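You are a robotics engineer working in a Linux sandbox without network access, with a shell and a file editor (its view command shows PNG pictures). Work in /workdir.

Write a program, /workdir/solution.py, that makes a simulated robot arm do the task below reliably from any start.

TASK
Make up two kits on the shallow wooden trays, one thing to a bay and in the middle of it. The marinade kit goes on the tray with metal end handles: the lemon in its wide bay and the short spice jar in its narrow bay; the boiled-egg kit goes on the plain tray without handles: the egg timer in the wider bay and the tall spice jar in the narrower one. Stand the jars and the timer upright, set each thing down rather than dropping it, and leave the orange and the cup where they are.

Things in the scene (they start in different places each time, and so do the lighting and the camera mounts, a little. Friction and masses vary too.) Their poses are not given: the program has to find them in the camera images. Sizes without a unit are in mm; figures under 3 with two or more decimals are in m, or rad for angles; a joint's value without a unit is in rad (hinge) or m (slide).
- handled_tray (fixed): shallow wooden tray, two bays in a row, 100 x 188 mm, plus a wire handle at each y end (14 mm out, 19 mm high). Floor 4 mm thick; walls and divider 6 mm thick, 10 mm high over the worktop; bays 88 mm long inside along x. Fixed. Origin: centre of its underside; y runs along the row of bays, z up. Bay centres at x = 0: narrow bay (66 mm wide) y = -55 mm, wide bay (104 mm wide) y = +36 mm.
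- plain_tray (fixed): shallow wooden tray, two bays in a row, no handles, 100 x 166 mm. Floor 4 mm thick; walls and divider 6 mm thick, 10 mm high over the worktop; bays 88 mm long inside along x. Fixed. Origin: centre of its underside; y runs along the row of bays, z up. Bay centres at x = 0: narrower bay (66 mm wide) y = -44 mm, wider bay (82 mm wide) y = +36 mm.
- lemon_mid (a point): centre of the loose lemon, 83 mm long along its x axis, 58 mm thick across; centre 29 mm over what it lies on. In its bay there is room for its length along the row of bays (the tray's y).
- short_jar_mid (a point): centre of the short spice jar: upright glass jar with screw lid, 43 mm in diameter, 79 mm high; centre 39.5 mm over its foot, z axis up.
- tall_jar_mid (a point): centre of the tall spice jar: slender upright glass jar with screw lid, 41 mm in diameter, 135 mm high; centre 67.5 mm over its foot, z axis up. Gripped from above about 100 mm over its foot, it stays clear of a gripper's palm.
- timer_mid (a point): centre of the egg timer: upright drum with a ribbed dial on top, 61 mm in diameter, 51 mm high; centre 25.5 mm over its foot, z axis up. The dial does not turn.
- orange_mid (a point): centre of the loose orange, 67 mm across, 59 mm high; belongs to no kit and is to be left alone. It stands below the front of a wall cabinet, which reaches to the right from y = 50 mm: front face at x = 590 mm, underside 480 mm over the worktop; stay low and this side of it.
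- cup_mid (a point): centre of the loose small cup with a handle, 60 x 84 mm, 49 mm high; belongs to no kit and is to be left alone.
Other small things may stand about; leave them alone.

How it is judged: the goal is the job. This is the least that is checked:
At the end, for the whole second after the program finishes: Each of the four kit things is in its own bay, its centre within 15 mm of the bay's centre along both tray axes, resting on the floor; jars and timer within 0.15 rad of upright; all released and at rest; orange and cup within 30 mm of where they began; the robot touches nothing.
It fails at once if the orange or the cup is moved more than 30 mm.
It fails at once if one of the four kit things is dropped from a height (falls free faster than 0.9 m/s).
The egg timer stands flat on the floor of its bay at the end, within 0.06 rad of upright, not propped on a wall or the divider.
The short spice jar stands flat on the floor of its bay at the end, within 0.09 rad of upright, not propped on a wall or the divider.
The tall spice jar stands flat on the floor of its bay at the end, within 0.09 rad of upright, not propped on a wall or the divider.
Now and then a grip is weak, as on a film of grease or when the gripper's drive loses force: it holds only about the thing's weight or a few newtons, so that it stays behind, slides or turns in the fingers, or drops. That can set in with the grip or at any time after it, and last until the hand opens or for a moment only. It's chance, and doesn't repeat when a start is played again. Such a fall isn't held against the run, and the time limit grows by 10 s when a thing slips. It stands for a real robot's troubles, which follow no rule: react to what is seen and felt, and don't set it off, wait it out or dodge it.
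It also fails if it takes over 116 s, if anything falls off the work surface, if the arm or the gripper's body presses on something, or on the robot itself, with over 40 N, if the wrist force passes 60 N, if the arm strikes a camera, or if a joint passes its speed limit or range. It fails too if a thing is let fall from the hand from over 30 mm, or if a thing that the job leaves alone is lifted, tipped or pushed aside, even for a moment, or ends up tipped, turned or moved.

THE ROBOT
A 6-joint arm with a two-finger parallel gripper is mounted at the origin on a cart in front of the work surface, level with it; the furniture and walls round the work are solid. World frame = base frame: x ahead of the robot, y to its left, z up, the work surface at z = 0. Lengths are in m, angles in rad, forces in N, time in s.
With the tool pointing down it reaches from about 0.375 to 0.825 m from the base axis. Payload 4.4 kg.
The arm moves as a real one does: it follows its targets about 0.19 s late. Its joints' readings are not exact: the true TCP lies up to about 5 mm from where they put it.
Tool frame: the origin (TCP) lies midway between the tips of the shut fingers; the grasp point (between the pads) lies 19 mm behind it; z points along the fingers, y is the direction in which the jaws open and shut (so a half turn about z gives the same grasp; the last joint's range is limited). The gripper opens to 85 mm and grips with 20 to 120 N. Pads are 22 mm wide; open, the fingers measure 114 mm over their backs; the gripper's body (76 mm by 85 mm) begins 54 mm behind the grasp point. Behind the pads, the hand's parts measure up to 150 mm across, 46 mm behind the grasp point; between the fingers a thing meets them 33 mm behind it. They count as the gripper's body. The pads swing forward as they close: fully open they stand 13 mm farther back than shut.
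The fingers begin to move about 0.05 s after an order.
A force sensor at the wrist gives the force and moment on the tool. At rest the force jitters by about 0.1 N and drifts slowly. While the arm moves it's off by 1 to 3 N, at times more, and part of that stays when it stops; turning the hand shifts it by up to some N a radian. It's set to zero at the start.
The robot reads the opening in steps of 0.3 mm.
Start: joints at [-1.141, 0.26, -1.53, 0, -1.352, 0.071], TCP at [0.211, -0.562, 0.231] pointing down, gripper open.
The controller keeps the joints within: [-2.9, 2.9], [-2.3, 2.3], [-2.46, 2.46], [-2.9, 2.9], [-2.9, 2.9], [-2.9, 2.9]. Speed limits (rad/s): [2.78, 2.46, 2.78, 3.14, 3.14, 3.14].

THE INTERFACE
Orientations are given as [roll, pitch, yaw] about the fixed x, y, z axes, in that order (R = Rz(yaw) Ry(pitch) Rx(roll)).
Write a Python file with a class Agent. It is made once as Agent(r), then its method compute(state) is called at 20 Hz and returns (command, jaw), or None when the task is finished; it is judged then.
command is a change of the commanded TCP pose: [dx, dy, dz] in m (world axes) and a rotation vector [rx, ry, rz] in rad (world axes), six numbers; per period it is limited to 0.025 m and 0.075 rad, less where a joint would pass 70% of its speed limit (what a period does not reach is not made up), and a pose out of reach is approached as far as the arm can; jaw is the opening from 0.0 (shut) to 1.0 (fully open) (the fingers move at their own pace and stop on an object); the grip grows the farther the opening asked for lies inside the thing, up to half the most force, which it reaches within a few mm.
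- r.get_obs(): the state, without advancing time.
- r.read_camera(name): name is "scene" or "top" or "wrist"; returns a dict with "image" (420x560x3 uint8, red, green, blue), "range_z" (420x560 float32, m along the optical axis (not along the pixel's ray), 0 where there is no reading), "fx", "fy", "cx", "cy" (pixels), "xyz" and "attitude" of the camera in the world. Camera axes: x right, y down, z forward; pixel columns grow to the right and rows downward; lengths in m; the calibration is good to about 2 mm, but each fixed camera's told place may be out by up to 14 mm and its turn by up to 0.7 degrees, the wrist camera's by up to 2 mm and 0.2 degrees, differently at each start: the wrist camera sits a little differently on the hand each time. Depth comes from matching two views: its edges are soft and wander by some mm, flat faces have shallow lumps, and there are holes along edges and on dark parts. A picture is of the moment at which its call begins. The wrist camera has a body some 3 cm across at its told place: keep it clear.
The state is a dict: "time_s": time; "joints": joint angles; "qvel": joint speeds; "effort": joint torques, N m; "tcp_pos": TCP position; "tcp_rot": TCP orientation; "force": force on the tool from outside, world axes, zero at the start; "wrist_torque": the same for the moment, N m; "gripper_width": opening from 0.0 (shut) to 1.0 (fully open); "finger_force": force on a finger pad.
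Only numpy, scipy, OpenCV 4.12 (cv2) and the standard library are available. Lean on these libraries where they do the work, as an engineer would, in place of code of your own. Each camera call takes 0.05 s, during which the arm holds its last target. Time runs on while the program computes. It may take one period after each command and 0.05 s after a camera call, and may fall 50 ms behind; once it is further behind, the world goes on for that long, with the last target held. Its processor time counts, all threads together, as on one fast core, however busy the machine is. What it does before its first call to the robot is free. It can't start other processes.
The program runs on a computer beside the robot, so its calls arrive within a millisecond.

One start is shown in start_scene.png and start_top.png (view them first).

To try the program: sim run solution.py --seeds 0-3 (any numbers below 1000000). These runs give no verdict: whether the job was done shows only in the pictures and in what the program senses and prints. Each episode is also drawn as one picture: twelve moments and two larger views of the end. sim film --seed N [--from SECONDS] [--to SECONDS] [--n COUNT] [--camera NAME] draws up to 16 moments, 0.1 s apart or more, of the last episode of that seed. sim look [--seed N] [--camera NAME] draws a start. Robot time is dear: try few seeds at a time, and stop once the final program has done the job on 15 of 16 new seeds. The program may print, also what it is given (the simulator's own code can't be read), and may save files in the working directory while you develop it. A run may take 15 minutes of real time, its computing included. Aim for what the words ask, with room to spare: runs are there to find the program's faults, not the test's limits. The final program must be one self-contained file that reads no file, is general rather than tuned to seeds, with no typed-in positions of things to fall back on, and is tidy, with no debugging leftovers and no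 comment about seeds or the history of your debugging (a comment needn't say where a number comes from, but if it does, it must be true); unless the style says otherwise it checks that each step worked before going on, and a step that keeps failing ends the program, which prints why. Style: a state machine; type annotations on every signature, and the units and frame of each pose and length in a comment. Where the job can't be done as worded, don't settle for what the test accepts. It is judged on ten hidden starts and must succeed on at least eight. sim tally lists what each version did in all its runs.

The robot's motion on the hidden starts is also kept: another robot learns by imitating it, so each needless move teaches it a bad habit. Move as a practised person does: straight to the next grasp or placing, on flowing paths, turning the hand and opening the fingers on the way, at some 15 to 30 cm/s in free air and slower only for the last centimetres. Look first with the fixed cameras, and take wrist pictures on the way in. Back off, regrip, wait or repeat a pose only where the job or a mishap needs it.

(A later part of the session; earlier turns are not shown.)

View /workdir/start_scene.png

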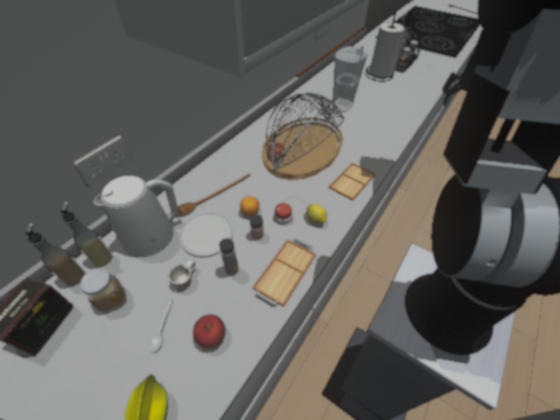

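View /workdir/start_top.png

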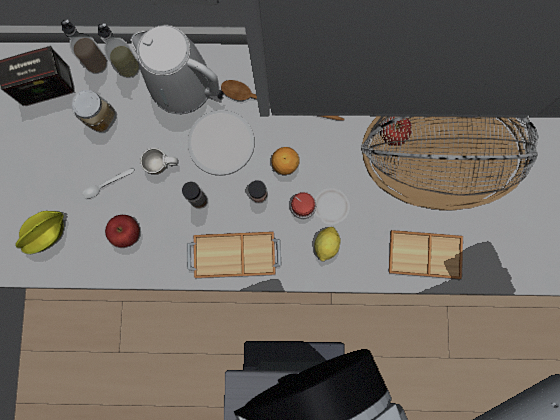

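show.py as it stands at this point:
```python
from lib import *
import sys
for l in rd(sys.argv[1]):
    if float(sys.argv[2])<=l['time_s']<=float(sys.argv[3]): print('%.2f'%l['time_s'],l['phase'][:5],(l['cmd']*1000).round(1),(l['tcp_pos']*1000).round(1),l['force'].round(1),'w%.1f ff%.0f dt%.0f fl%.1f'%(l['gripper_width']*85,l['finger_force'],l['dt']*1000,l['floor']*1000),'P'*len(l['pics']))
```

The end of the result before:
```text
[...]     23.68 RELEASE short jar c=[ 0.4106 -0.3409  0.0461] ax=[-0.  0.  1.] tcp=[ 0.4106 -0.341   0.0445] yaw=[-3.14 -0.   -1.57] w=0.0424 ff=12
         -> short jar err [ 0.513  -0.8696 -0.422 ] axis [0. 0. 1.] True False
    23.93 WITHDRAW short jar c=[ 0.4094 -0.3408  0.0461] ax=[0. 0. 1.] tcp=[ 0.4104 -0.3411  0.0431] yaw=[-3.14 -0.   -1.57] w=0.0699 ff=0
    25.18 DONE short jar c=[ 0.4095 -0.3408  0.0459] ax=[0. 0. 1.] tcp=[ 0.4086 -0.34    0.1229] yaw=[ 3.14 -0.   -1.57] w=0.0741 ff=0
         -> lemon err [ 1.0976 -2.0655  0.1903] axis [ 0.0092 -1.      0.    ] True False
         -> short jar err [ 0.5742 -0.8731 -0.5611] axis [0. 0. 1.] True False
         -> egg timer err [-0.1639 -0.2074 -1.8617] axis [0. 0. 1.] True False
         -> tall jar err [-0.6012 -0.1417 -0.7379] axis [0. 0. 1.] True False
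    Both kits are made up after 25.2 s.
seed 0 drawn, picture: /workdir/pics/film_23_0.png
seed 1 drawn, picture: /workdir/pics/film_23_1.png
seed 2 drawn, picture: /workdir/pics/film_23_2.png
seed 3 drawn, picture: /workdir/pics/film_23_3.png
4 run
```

```bash
cd /workdir; python3 show.py 34428 10.6 12.5;echo; python3 show.py 34428 15.4 17.5; echo; python3 show.py 21611 14.6 16.2; echo; python3 show.py 21611 18.4 19.6
```

View /workdir/pics/film_23_2.png

```text
10.67 CARRY [508.6 -78.8  56.9] [535.6 -43.7  60.3] [ 1.8  4.2 -0.9] w53.7 ff63 dt1 fl3.2 
10.72 CARRY [503.1 -88.5  57. ] [530.8 -50.3  60.1] [ 1.7  3.8 -0.7] w53.7 ff63 dt1 fl3.2 
10.77 CARRY [498.6 -96.3  57. ] [525.7 -57.2  59.8] [ 1.2  5.1 -1.7] w53.7 ff63 dt1 fl3.2 
10.82 CARRY [ 494.6 -103.2   57. ] [520.5 -64.9  59.6] [ 0.9  5.2 -1.4] w53.7 ff63 dt2 fl3.2 
10.87 CARRY [ 489.5 -112.2   56.9] [515.  -73.4  59.7] [ 0.5  3.6 -1.1] w53.7 ff63 dt18 fl3.1 P
10.97 CARRY [ 484.3 -121.1   56.7] [504.8 -89.8  60.3] [2.7 2.1 1.4] w52.6 ff45 dt0 fl3.1 
11.02 CARRY [ 479.2 -130.1   56.5] [500.8 -96.3  60.8] [ 1.3  2.4 -1. ] w52.0 ff74 dt2 fl3.1 
11.07 CARRY [ 474.9 -137.6   56.3] [ 497.2 -102.4   61.1] [ 0.6  2.8 -0.5] w52.0 ff74 dt2 fl3.1 
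11.12 CARRY [ 470.9 -144.6   56. ] [ 493.2 -109.1   61.2] [ 2.3  2.4 -0.6] w52.0 ff74 dt1 fl3.1 
11.17 CARRY [ 465.5 -154.    55.6] [ 488.6 -116.5   61. ] [ 1.5  2.  -1.3] w52.0 ff74 dt19 fl3.1 P
11.27 CARRY [ 460.  -163.7   55.1] [ 479.8 -131.5   60.2] [ 1.5  0.9 -1.2] w52.0 ff74 dt1 fl3.1 
11.32 CARRY [ 454.2 -173.8   54.5] [ 476.  -137.7   59.9] [ 0.9  3.5 -0.9] w52.0 ff74 dt1 fl3.1 
11.37 CARRY [ 449.3 -182.3   53.9] [ 472.5 -143.9   59.8] [ 1.7  2.  -0.2] w52.0 ff74 dt2 fl3.1 
11.42 CARRY [ 444.3 -191.    53.3] [ 468.7 -150.9   59.5] [ 2.   1.7 -2.5] w52.0 ff74 dt1 fl3.1 
11.47 CARRY [ 436.1 -205.3   51.8] [ 464.3 -159.    59.1] [ 1.7  0.6 -2.2] w52.0 ff74 dt18 fl3.1 P
11.57 CARRY [ 426.8 -221.6   50. ] [ 454.5 -175.8   58. ] [-0.2 -0.7 -1.5] w52.0 ff74 dt1 fl3.1 
11.62 CARRY [ 421.9 -230.1   48.7] [ 450.2 -183.2   57.5] [-1.1  0.1 -1.5] w52.0 ff74 dt1 fl3.1 
11.67 CARRY [ 417.9 -237.1   47.1] [ 445.7 -191.5   56.9] [-0.7 -0.2 -1.5] w52.0 ff74 dt1 fl3.1 
11.72 CARRY [ 414.7 -242.6   45.2] [ 440.4 -201.4   56.1] [ 0.2 -1.2 -0.8] w52.0 ff74 dt1 fl3.1 
11.77 CARRY [ 411.4 -248.4   40.1] [ 434.6 -212.    55. ] [-0.3 -0.5 -0.7] w52.0 ff74 dt19 fl3.0 P
11.87 CARRY [ 411.1 -248.9   37.1] [ 424.6 -230.2   53.2] [-2.1 -1.1 -0.7] w52.0 ff74 dt1 fl3.0 
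11.92 SET_D [ 411.2 -248.9   33.7] [ 421.7 -236.8   52.6] [-1.1 -0.5 -0.5] w52.0 ff74 dt1 fl3.0 
11.97 SET_D [ 411.3 -248.9   31. ] [ 420.1 -242.1   51.4] [-0.3 -1.9 -0.6] w52.0 ff74 dt0 fl3.0 
12.02 SET_D [ 411.3 -248.8   28.9] [ 418.7 -245.6   49. ] [ 0.3 -1.7 -0.8] w52.0 ff74 dt2 fl3.0 
12.07 SET_D [ 411.4 -248.8   27.3] [ 417.1 -247.5   45.5] [-0.6 -0.7 -1.1] w52.0 ff74 dt1 fl3.0 
12.12 SET_D [ 411.5 -248.8   26. ] [ 415.5 -248.1   41.1] [-0.5 -0.3 -1.5] w52.0 ff74 dt2 fl3.0 
12.17 SET_D [ 411.5 -248.7   25. ] [ 413.9 -247.9   36.4] [-0.9  0.2 -1.3] w54.0 ff1 dt1 fl3.0 
12.22 SET_D [ 411.6 -248.7   24. ] [ 412.4 -247.4   32. ] [ 9.5  1.4 -0.2] w54.0 ff2 dt1 fl3.0 
12.27 RELEA [ 411.6 -248.7   29.6] [ 411.5 -247.    28.6] [-1.3 -1.8  9. ] w54.0 ff7 dt2 fl3.0 
12.32 RELEA [ 411.6 -248.7   29.6] [ 411.3 -247.    26.2] [-1.2 -1.7 17.2] w54.0 ff13 dt1 fl3.0 
12.37 RELEA [ 411.6 -248.7   29.6] [ 410.8 -246.7   24.9] [-0.7 -0.6 -0. ] w59.7 ff0 dt1 fl3.0 
12.42 RELEA [ 411.6 -248.7   29.6] [ 410.7 -246.7   24.7] [-0.6 -0.7  0.5] w66.9 ff0 dt2 fl3.0 
12.47 RELEA [ 411.6 -248.7   29.6] [ 410.7 -246.8   24.7] [-0.9 -0.4  0.2] w73.8 ff0 dt1 fl3.0 

15.42 GRIP [544.4  91.4  11.6] [544.7  90.8  12.5] [-1.5 -0.8  1.2] w59.1 ff1 dt1 fl3.0 
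15.47 LIFT [544.4  91.4  12.8] [544.7  90.8  12.5] [-3.7 -1.4  7.3] w58.5 ff6 dt42 fl3.0 
15.52 LIFT [544.4  91.4  14.9] [544.7  90.8  12.5] [-5.8 -1.6 15.2] w58.2 ff12 dt0 fl3.0 
15.57 LIFT [544.4  91.4  18.6] [544.7  90.8  12.5] [-5.9 -1.7 15.2] w58.2 ff12 dt1 fl3.0 
15.62 LIFT [544.4  91.4  22.6] [544.7  90.8  12.5] [-5.8 -1.7 15.3] w58.2 ff12 dt1 fl3.0 
15.67 LIFT [544.4  91.4  26.6] [544.7  90.8  12.5] [-5.9 -1.7 15.2] w58.2 ff12 dt1 fl3.0 
15.72 LIFT [544.4  91.4  30.6] [544.7  90.9  12.7] [-2.3 -0.9  1.7] w57.9 ff12 dt1 fl3.0 
15.77 LIFT [544.4  91.4  34.6] [544.4  90.8  13.7] [ 0.1  0.4 -2.5] w57.9 ff12 dt1 fl3.0 
15.82 LIFT [544.4  91.4  38.6] [543.3  90.5  16.1] [-0.7 -0.1 -2.4] w57.9 ff12 dt1 fl3.0 
15.87 LIFT [544.4  91.4  42.1] [543.   90.4  19.8] [-0.8 -0.7 -1.5] w55.5 ff63 dt1 fl3.0 
15.92 CARRY [541.1  94.1  46.8] [543.4  90.5  24.6] [ 0.1 -0.1 -1.7] w55.5 ff64 dt15 fl3.1 P
16.02 CARRY [537.1  97.4  48.5] [545.3  91.   35.6] [-0.4 -0.2 -0.7] w55.5 ff64 dt1 fl3.1 
16.07 CARRY [531.8 101.9  49.7] [546.2  91.4  40.5] [-0.2 -0.8 -1.5] w55.5 ff63 dt1 fl3.1 
16.12 CARRY [525.1 107.4  50.6] [546.4  92.5  44.8] [-0.6 -1.2 -1.5] w57.9 ff13 dt1 fl3.1 
16.17 CARRY [517.2 114.   51.4] [546.8  94.9  49.1] [ 1.2  0.5 -1.1] w56.7 ff18 dt1 fl3.1 
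16.22 CARRY [498.8 129.4  52.4] [545.7  98.4  52.4] [ 0.3 -0.6 -0.5] w54.9 ff63 dt21 fl3.1 P
16.32 CARRY [487.4 138.8  52.6] [534.6 107.   54.1] [ 0.8  0.4 -0.4] w54.6 ff63 dt1 fl3.1 
16.37 CARRY [477.1 147.5  52.3] [526.1 111.5  53.5] [ 0.3 -0.9 -1.1] w54.6 ff63 dt1 fl3.1 
16.42 CARRY [466.7 156.1  51.6] [515.9 117.4  52.7] [-0.1 -0.8 -1.4] w54.6 ff63 dt1 fl3.1 
16.47 CARRY [456.5 164.6  50.2] [504.3 125.   52.3] [-0.3 -0.5 -2.7] w54.6 ff63 dt1 fl3.1 
16.52 CARRY [439.6 178.6  46.1] [492.3 133.3  52.3] [-1.1 -0.3 -1.4] w54.6 ff63 dt19 fl3.1 P
16.62 CARRY [433.2 184.   43.6] [471.5 150.6  53.2] [-0.1  0.2 -1.2] w54.6 ff63 dt2 fl3.1 
16.67 CARRY [428.2 188.1  40.7] [463.2 158.2  53.7] [-0.5 -1.2 -0.6] w54.6 ff63 dt2 fl3.1 
16.72 CARRY [424.8 191.   37.5] [455.4 166.   53.3] [-0.4  0.2 -0.8] w54.6 ff63 dt1 fl3.1 
16.77 CARRY [423.1 192.4  34.1] [447.3 173.5  51.9] [-0.3  0.2 -0.5] w54.6 ff63 dt1 fl3.1 
16.82 CARRY [422.6 192.9  26.9] [439.6 180.   49.7] [-0.7  1.2 -1.6] w54.6 ff63 dt19 fl3.0 P
16.92 SET_D [422.6 193.   24.4] [428.6 188.7  43.7] [-0.4  0.4 -0.7] w54.6 ff63 dt1 fl3.0 
16.97 SET_D [422.6 193.1  22.6] [426.1 191.   40.9] [-1.3 -0.4 -0.1] w54.6 ff63 dt1 fl3.0 
17.02 SET_D [422.6 193.2  21.3] [425.5 192.6  38.2] [-0.4  0.1 -0.7] w54.6 ff63 dt2 fl3.0 
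17.07 SET_D [422.5 193.4  20.3] [425.4 193.4  35.1] [-0.7  0.2 -1.1] w56.4 ff21 dt1 fl3.0 
17.12 SET_D [422.5 193.6  19.7] [425.2 193.4  31.5] [-0.1  0.1 -1.1] w56.4 ff20 dt1 fl3.0 
17.17 SET_D [422.5 193.8  19.1] [424.5 193.   27.7] [ 0.2  0.5 -1.1] w56.4 ff20 dt1 fl3.0 
17.22 SET_D [422.5 193.9  18.6] [423.5 192.5  24.2] [-0.2  0.  -1.8] w56.7 ff15 dt1 fl3.0 
17.27 SET_D [422.5 194.1  18.1] [422.5 191.9  21.3] [-0.4 -0.8 -1.8] w56.7 ff15 dt1 fl3.0 
17.32 RELEA [422.5 194.1  20.3] [421.9 191.9  19.3] [-1.  -0.3 10.6] w56.7 ff16 dt2 fl3.0 
17.37 RELEA [422.5 194.1  20.3] [421.7 192.1  18.5] [ 1.1 -6.4 27.7] w56.7 ff19 dt1 fl3.0 
17.42 RELEA [422.5 194.1  20.3] [421.8 192.5  18.3] [0.2 0.4 0.7] w62.7 ff0 dt1 fl3.0 
17.47 RELEA [422.5 194.1  20.3] [421.7 192.7  18.3] [ 0.1 -0.   0.2] w69.6 ff0 dt1 fl3.0 

14.64 GRIP [553.9 226.7  38. ] [554.1 227.3  40.3] [-4.6  2.2  1.7] w43.3 ff1 dt1 fl2.1 
14.69 GRIP [553.9 226.7  38. ] [553.9 227.2  40. ] [-4.4  2.   1.7] w42.7 ff1 dt1 fl2.1 
14.74 LIFT [553.9 226.7  39.3] [553.8 227.2  39.7] [-12.1   3.   21.8] w42.4 ff13 dt65 fl2.1 
14.79 LIFT [553.9 226.7  41.3] [553.9 227.2  39.7] [-16.    1.5  30.4] w42.1 ff28 dt1 fl2.1 
14.84 LIFT [553.9 226.7  45. ] [554.  227.3  39.8] [-18.9  -0.   20.2] w42.1 ff29 dt0 fl2.1 
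14.89 LIFT [553.9 226.7  49. ] [554.  227.3  39.8] [-19.    0.1  20.1] w42.1 ff29 dt1 fl2.1 
14.94 LIFT [553.9 226.7  53. ] [554.2 227.3  39.7] [-3.6  2.7  0. ] w42.1 ff29 dt1 fl2.1 
14.99 LIFT [553.9 226.7  57. ] [554.4 227.1  39.9] [-2.9  1.8 -1.6] w42.1 ff29 dt1 fl2.1 
15.04 LIFT [553.9 226.7  61. ] [554.2 226.9  40.5] [-2.5  2.1 -1.3] w42.4 ff11 dt1 fl2.1 
15.09 LIFT [553.9 226.7  65. ] [552.9 226.3  42.3] [-3.1  2.3 -0.8] w42.7 ff4 dt1 fl2.1 
15.14 LIFT [553.8 226.7  68.8] [552.4 225.9  45.6] [-2.1  1.9 -0.4] w42.7 ff3 dt1 fl2.1 
15.19 SET_D [553.8 226.6  67.9] [552.6 226.   50.2] [-2.7  2.8 -1.1] w42.7 ff2 dt18 fl2.2 P
15.29 SET_D [553.7 226.6  65.5] [554.1 226.7  61.2] [-3.1  2.  -0.8] w41.2 ff61 dt1 fl2.2 
15.34 SET_D [553.5 226.5  62.1] [555.2 227.3  66.2] [-2.7  2.3 -0.2] w41.2 ff61 dt1 fl2.2 
15.39 SET_D [553.4 226.4  59.5] [556.3 227.8  69.7] [-2.9  1.7 -0.2] w42.1 ff29 dt1 fl2.2 
15.44 SET_D [553.3 226.4  57.4] [556.8 228.1  71.1] [-2.5  2.1 -0.4] w42.1 ff28 dt1 fl2.2 
15.49 SET_D [553.3 226.3  55.7] [556.8 228.1  71. ] [-2.6  2.3 -0.4] w42.1 ff28 dt1 fl2.2 
15.54 SET_D [553.2 226.3  54.4] [556.4 227.9  70.1] [-2.9  2.1 -0.9] w42.4 ff15 dt0 fl2.2 
15.59 SET_D [553.1 226.3  53.5] [555.6 227.5  68.3] [-2.6  2.  -0.9] w42.4 ff15 dt1 fl2.2 
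15.64 SET_D [553.1 226.3  52.6] [555.4 227.4  65.7] [-2.8  1.8 -0.9] w42.4 ff15 dt1 fl2.2 
15.69 SET_D [553.1 226.2  51.8] [555.6 227.5  62.7] [-2.6  2.3 -1.1] w42.4 ff15 dt1 fl2.2 
15.74 SET_D [553.  226.2  51. ] [555.4 227.4  59.8] [-2.6  2.2 -1.2] w42.4 ff15 dt1 fl2.2 
15.79 SET_D [553.  226.2  50.2] [555.1 227.2  57.2] [-3.1  2.2 -1.2] w42.4 ff15 dt1 fl2.2 
15.84 SET_D [553.  226.2  49.4] [555.  227.2  55.3] [-2.9  2.1 -1.4] w42.4 ff15 dt1 fl2.2 
15.89 SET_D [552.9 226.2  48.6] [554.9 227.1  53.9] [-2.4  2.2 -1.2] w42.4 ff15 dt2 fl2.2 
15.94 RELEA [552.9 226.2  53.8] [554.6 227.   52.8] [-5.1  2.7 16.3] w42.4 ff17 dt2 fl2.2 
15.99 RELEA [552.9 226.2  53.8] [554.3 226.8  52.3] [-7.8  4.9 25.6] w42.4 ff17 dt0 fl2.2 
16.04 RELEA [552.9 226.2  53.8] [554.1 226.7  52. ] [-2.5  2.2  1.4] w48.1 ff0 dt2 fl2.2 
16.09 RELEA [552.9 226.2  53.8] [553.8 226.6  51.7] [-2.7  2.3  0.7] w55.5 ff0 dt1 fl2.2 
16.14 RELEA [552.9 226.2  53.8] [553.7 226.5  51.7] [-2.8  2.1  0.3] w62.7 ff0 dt1 fl2.2 
16.19 REACH [553.1 226.2  53. ] [553.7 226.5  51.6] [-2.7  2.   0.3] w69.9 ff0 dt49 fl2.2 P

18.44 CARRY [455.1 108.9  79.2] [499.4 152.9  85.3] [-3.1  2.1 -1.1] w41.8 ff61 dt2 fl2.1 
18.49 CARRY [444.9 101.4  76.7] [492.3 144.2  86.9] [-2.   2.7 -1.8] w41.8 ff61 dt1 fl2.1 
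18.54 CARRY [435.8  95.3  73.9] [485.2 135.5  87.7] [-1.7  3.4 -1.8] w41.8 ff61 dt1 fl2.1 
18.59 CARRY [427.9  90.4  71.1] [476.4 126.1  87. ] [-2.1  2.1 -1.8] w41.8 ff61 dt1 fl2.1 
18.64 CARRY [416.7  83.8  64.9] [465.9 116.6  85.2] [-2.   2.2 -0.7] w41.8 ff61 dt20 fl1.9 P
18.74 CARRY [413.7  82.1  61.7] [444.8 100.6  80.5] [-2.7  2.3 -1.8] w41.8 ff61 dt3 fl1.9 
18.79 CARRY [412.5  81.4  58.5] [436.8  95.2  78.7] [-2.8  2.1 -0.9] w41.8 ff61 dt1 fl1.9 
18.84 CARRY [412.4  81.4  55.1] [430.8  91.   76.7] [-2.1  1.8 -1.6] w41.8 ff61 dt1 fl1.9 
18.89 CARRY [412.4  81.4  52. ] [425.6  87.6  74.1] [-2.7  1.7 -1.7] w42.1 ff25 dt1 fl1.9 
18.94 SET_D [412.4  81.4  49.6] [421.4  85.   71.1] [-3.4  2.1 -1.2] w42.4 ff14 dt2 fl1.9 
18.99 SET_D [412.4  81.4  47.7] [418.9  83.5  67.6] [-2.6  2.1 -1.5] w42.4 ff13 dt1 fl1.9 
19.04 SET_D [412.4  81.4  46.3] [417.4  82.7  64. ] [-3.1  1.7 -1.7] w41.5 ff61 dt1 fl1.9 
19.09 SET_D [412.4  81.4  45.1] [416.7  82.4  60.5] [-3.   1.4 -2.1] w41.5 ff61 dt1 fl1.9 
19.14 SET_D [412.4  81.4  44.2] [416.   82.2  56.9] [-2.3  1.7 -1.5] w41.5 ff61 dt1 fl1.9 
19.19 SET_D [412.4  81.4  44.2] [415.2  82.   53.2] [-2.6  1.8 -1.3] w41.5 ff61 dt1 fl1.9 
19.24 SET_D [412.4  81.4  43.2] [414.2  81.7  49.7] [-2.9  1.4 -1.3] w42.1 ff24 dt1 fl1.9 
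19.29 SET_D [412.4  81.4  42.4] [413.   81.3  46.7] [-2.6  1.7 -1.8] w42.4 ff23 dt1 fl1.9 
19.34 RELEA [412.4  81.4  45.9] [412.4  80.7  44.9] [-3.  -6.1 33.4] w42.4 ff27 dt3 fl1.9 
19.39 RELEA [412.4  81.4  45.9] [412.5  80.6  44.1] [-5.3 -1.1 19.2] w42.4 ff13 dt1 fl1.9 
19.44 RELEA [412.4  81.4  45.9] [412.5  80.6  43.7] [-2.3  2.  -0.1] w48.4 ff0 dt0 fl1.9 
19.49 RELEA [412.4  81.4  45.9] [412.2  80.5  43.4] [-2.6  1.9 -0.2] w55.5 ff0 dt1 fl1.9 
19.54 RELEA [412.4  81.4  45.9] [411.9  80.4  43.3] [-2.8  2.1 -0.2] w63.0 ff0 dt1 fl1.9 
19.59 REACH [412.4  81.4  47.2] [411.7  80.4  43.2] [-3.1  1.9 -0.2] w69.9 ff0 dt87 fl1.6 P
```

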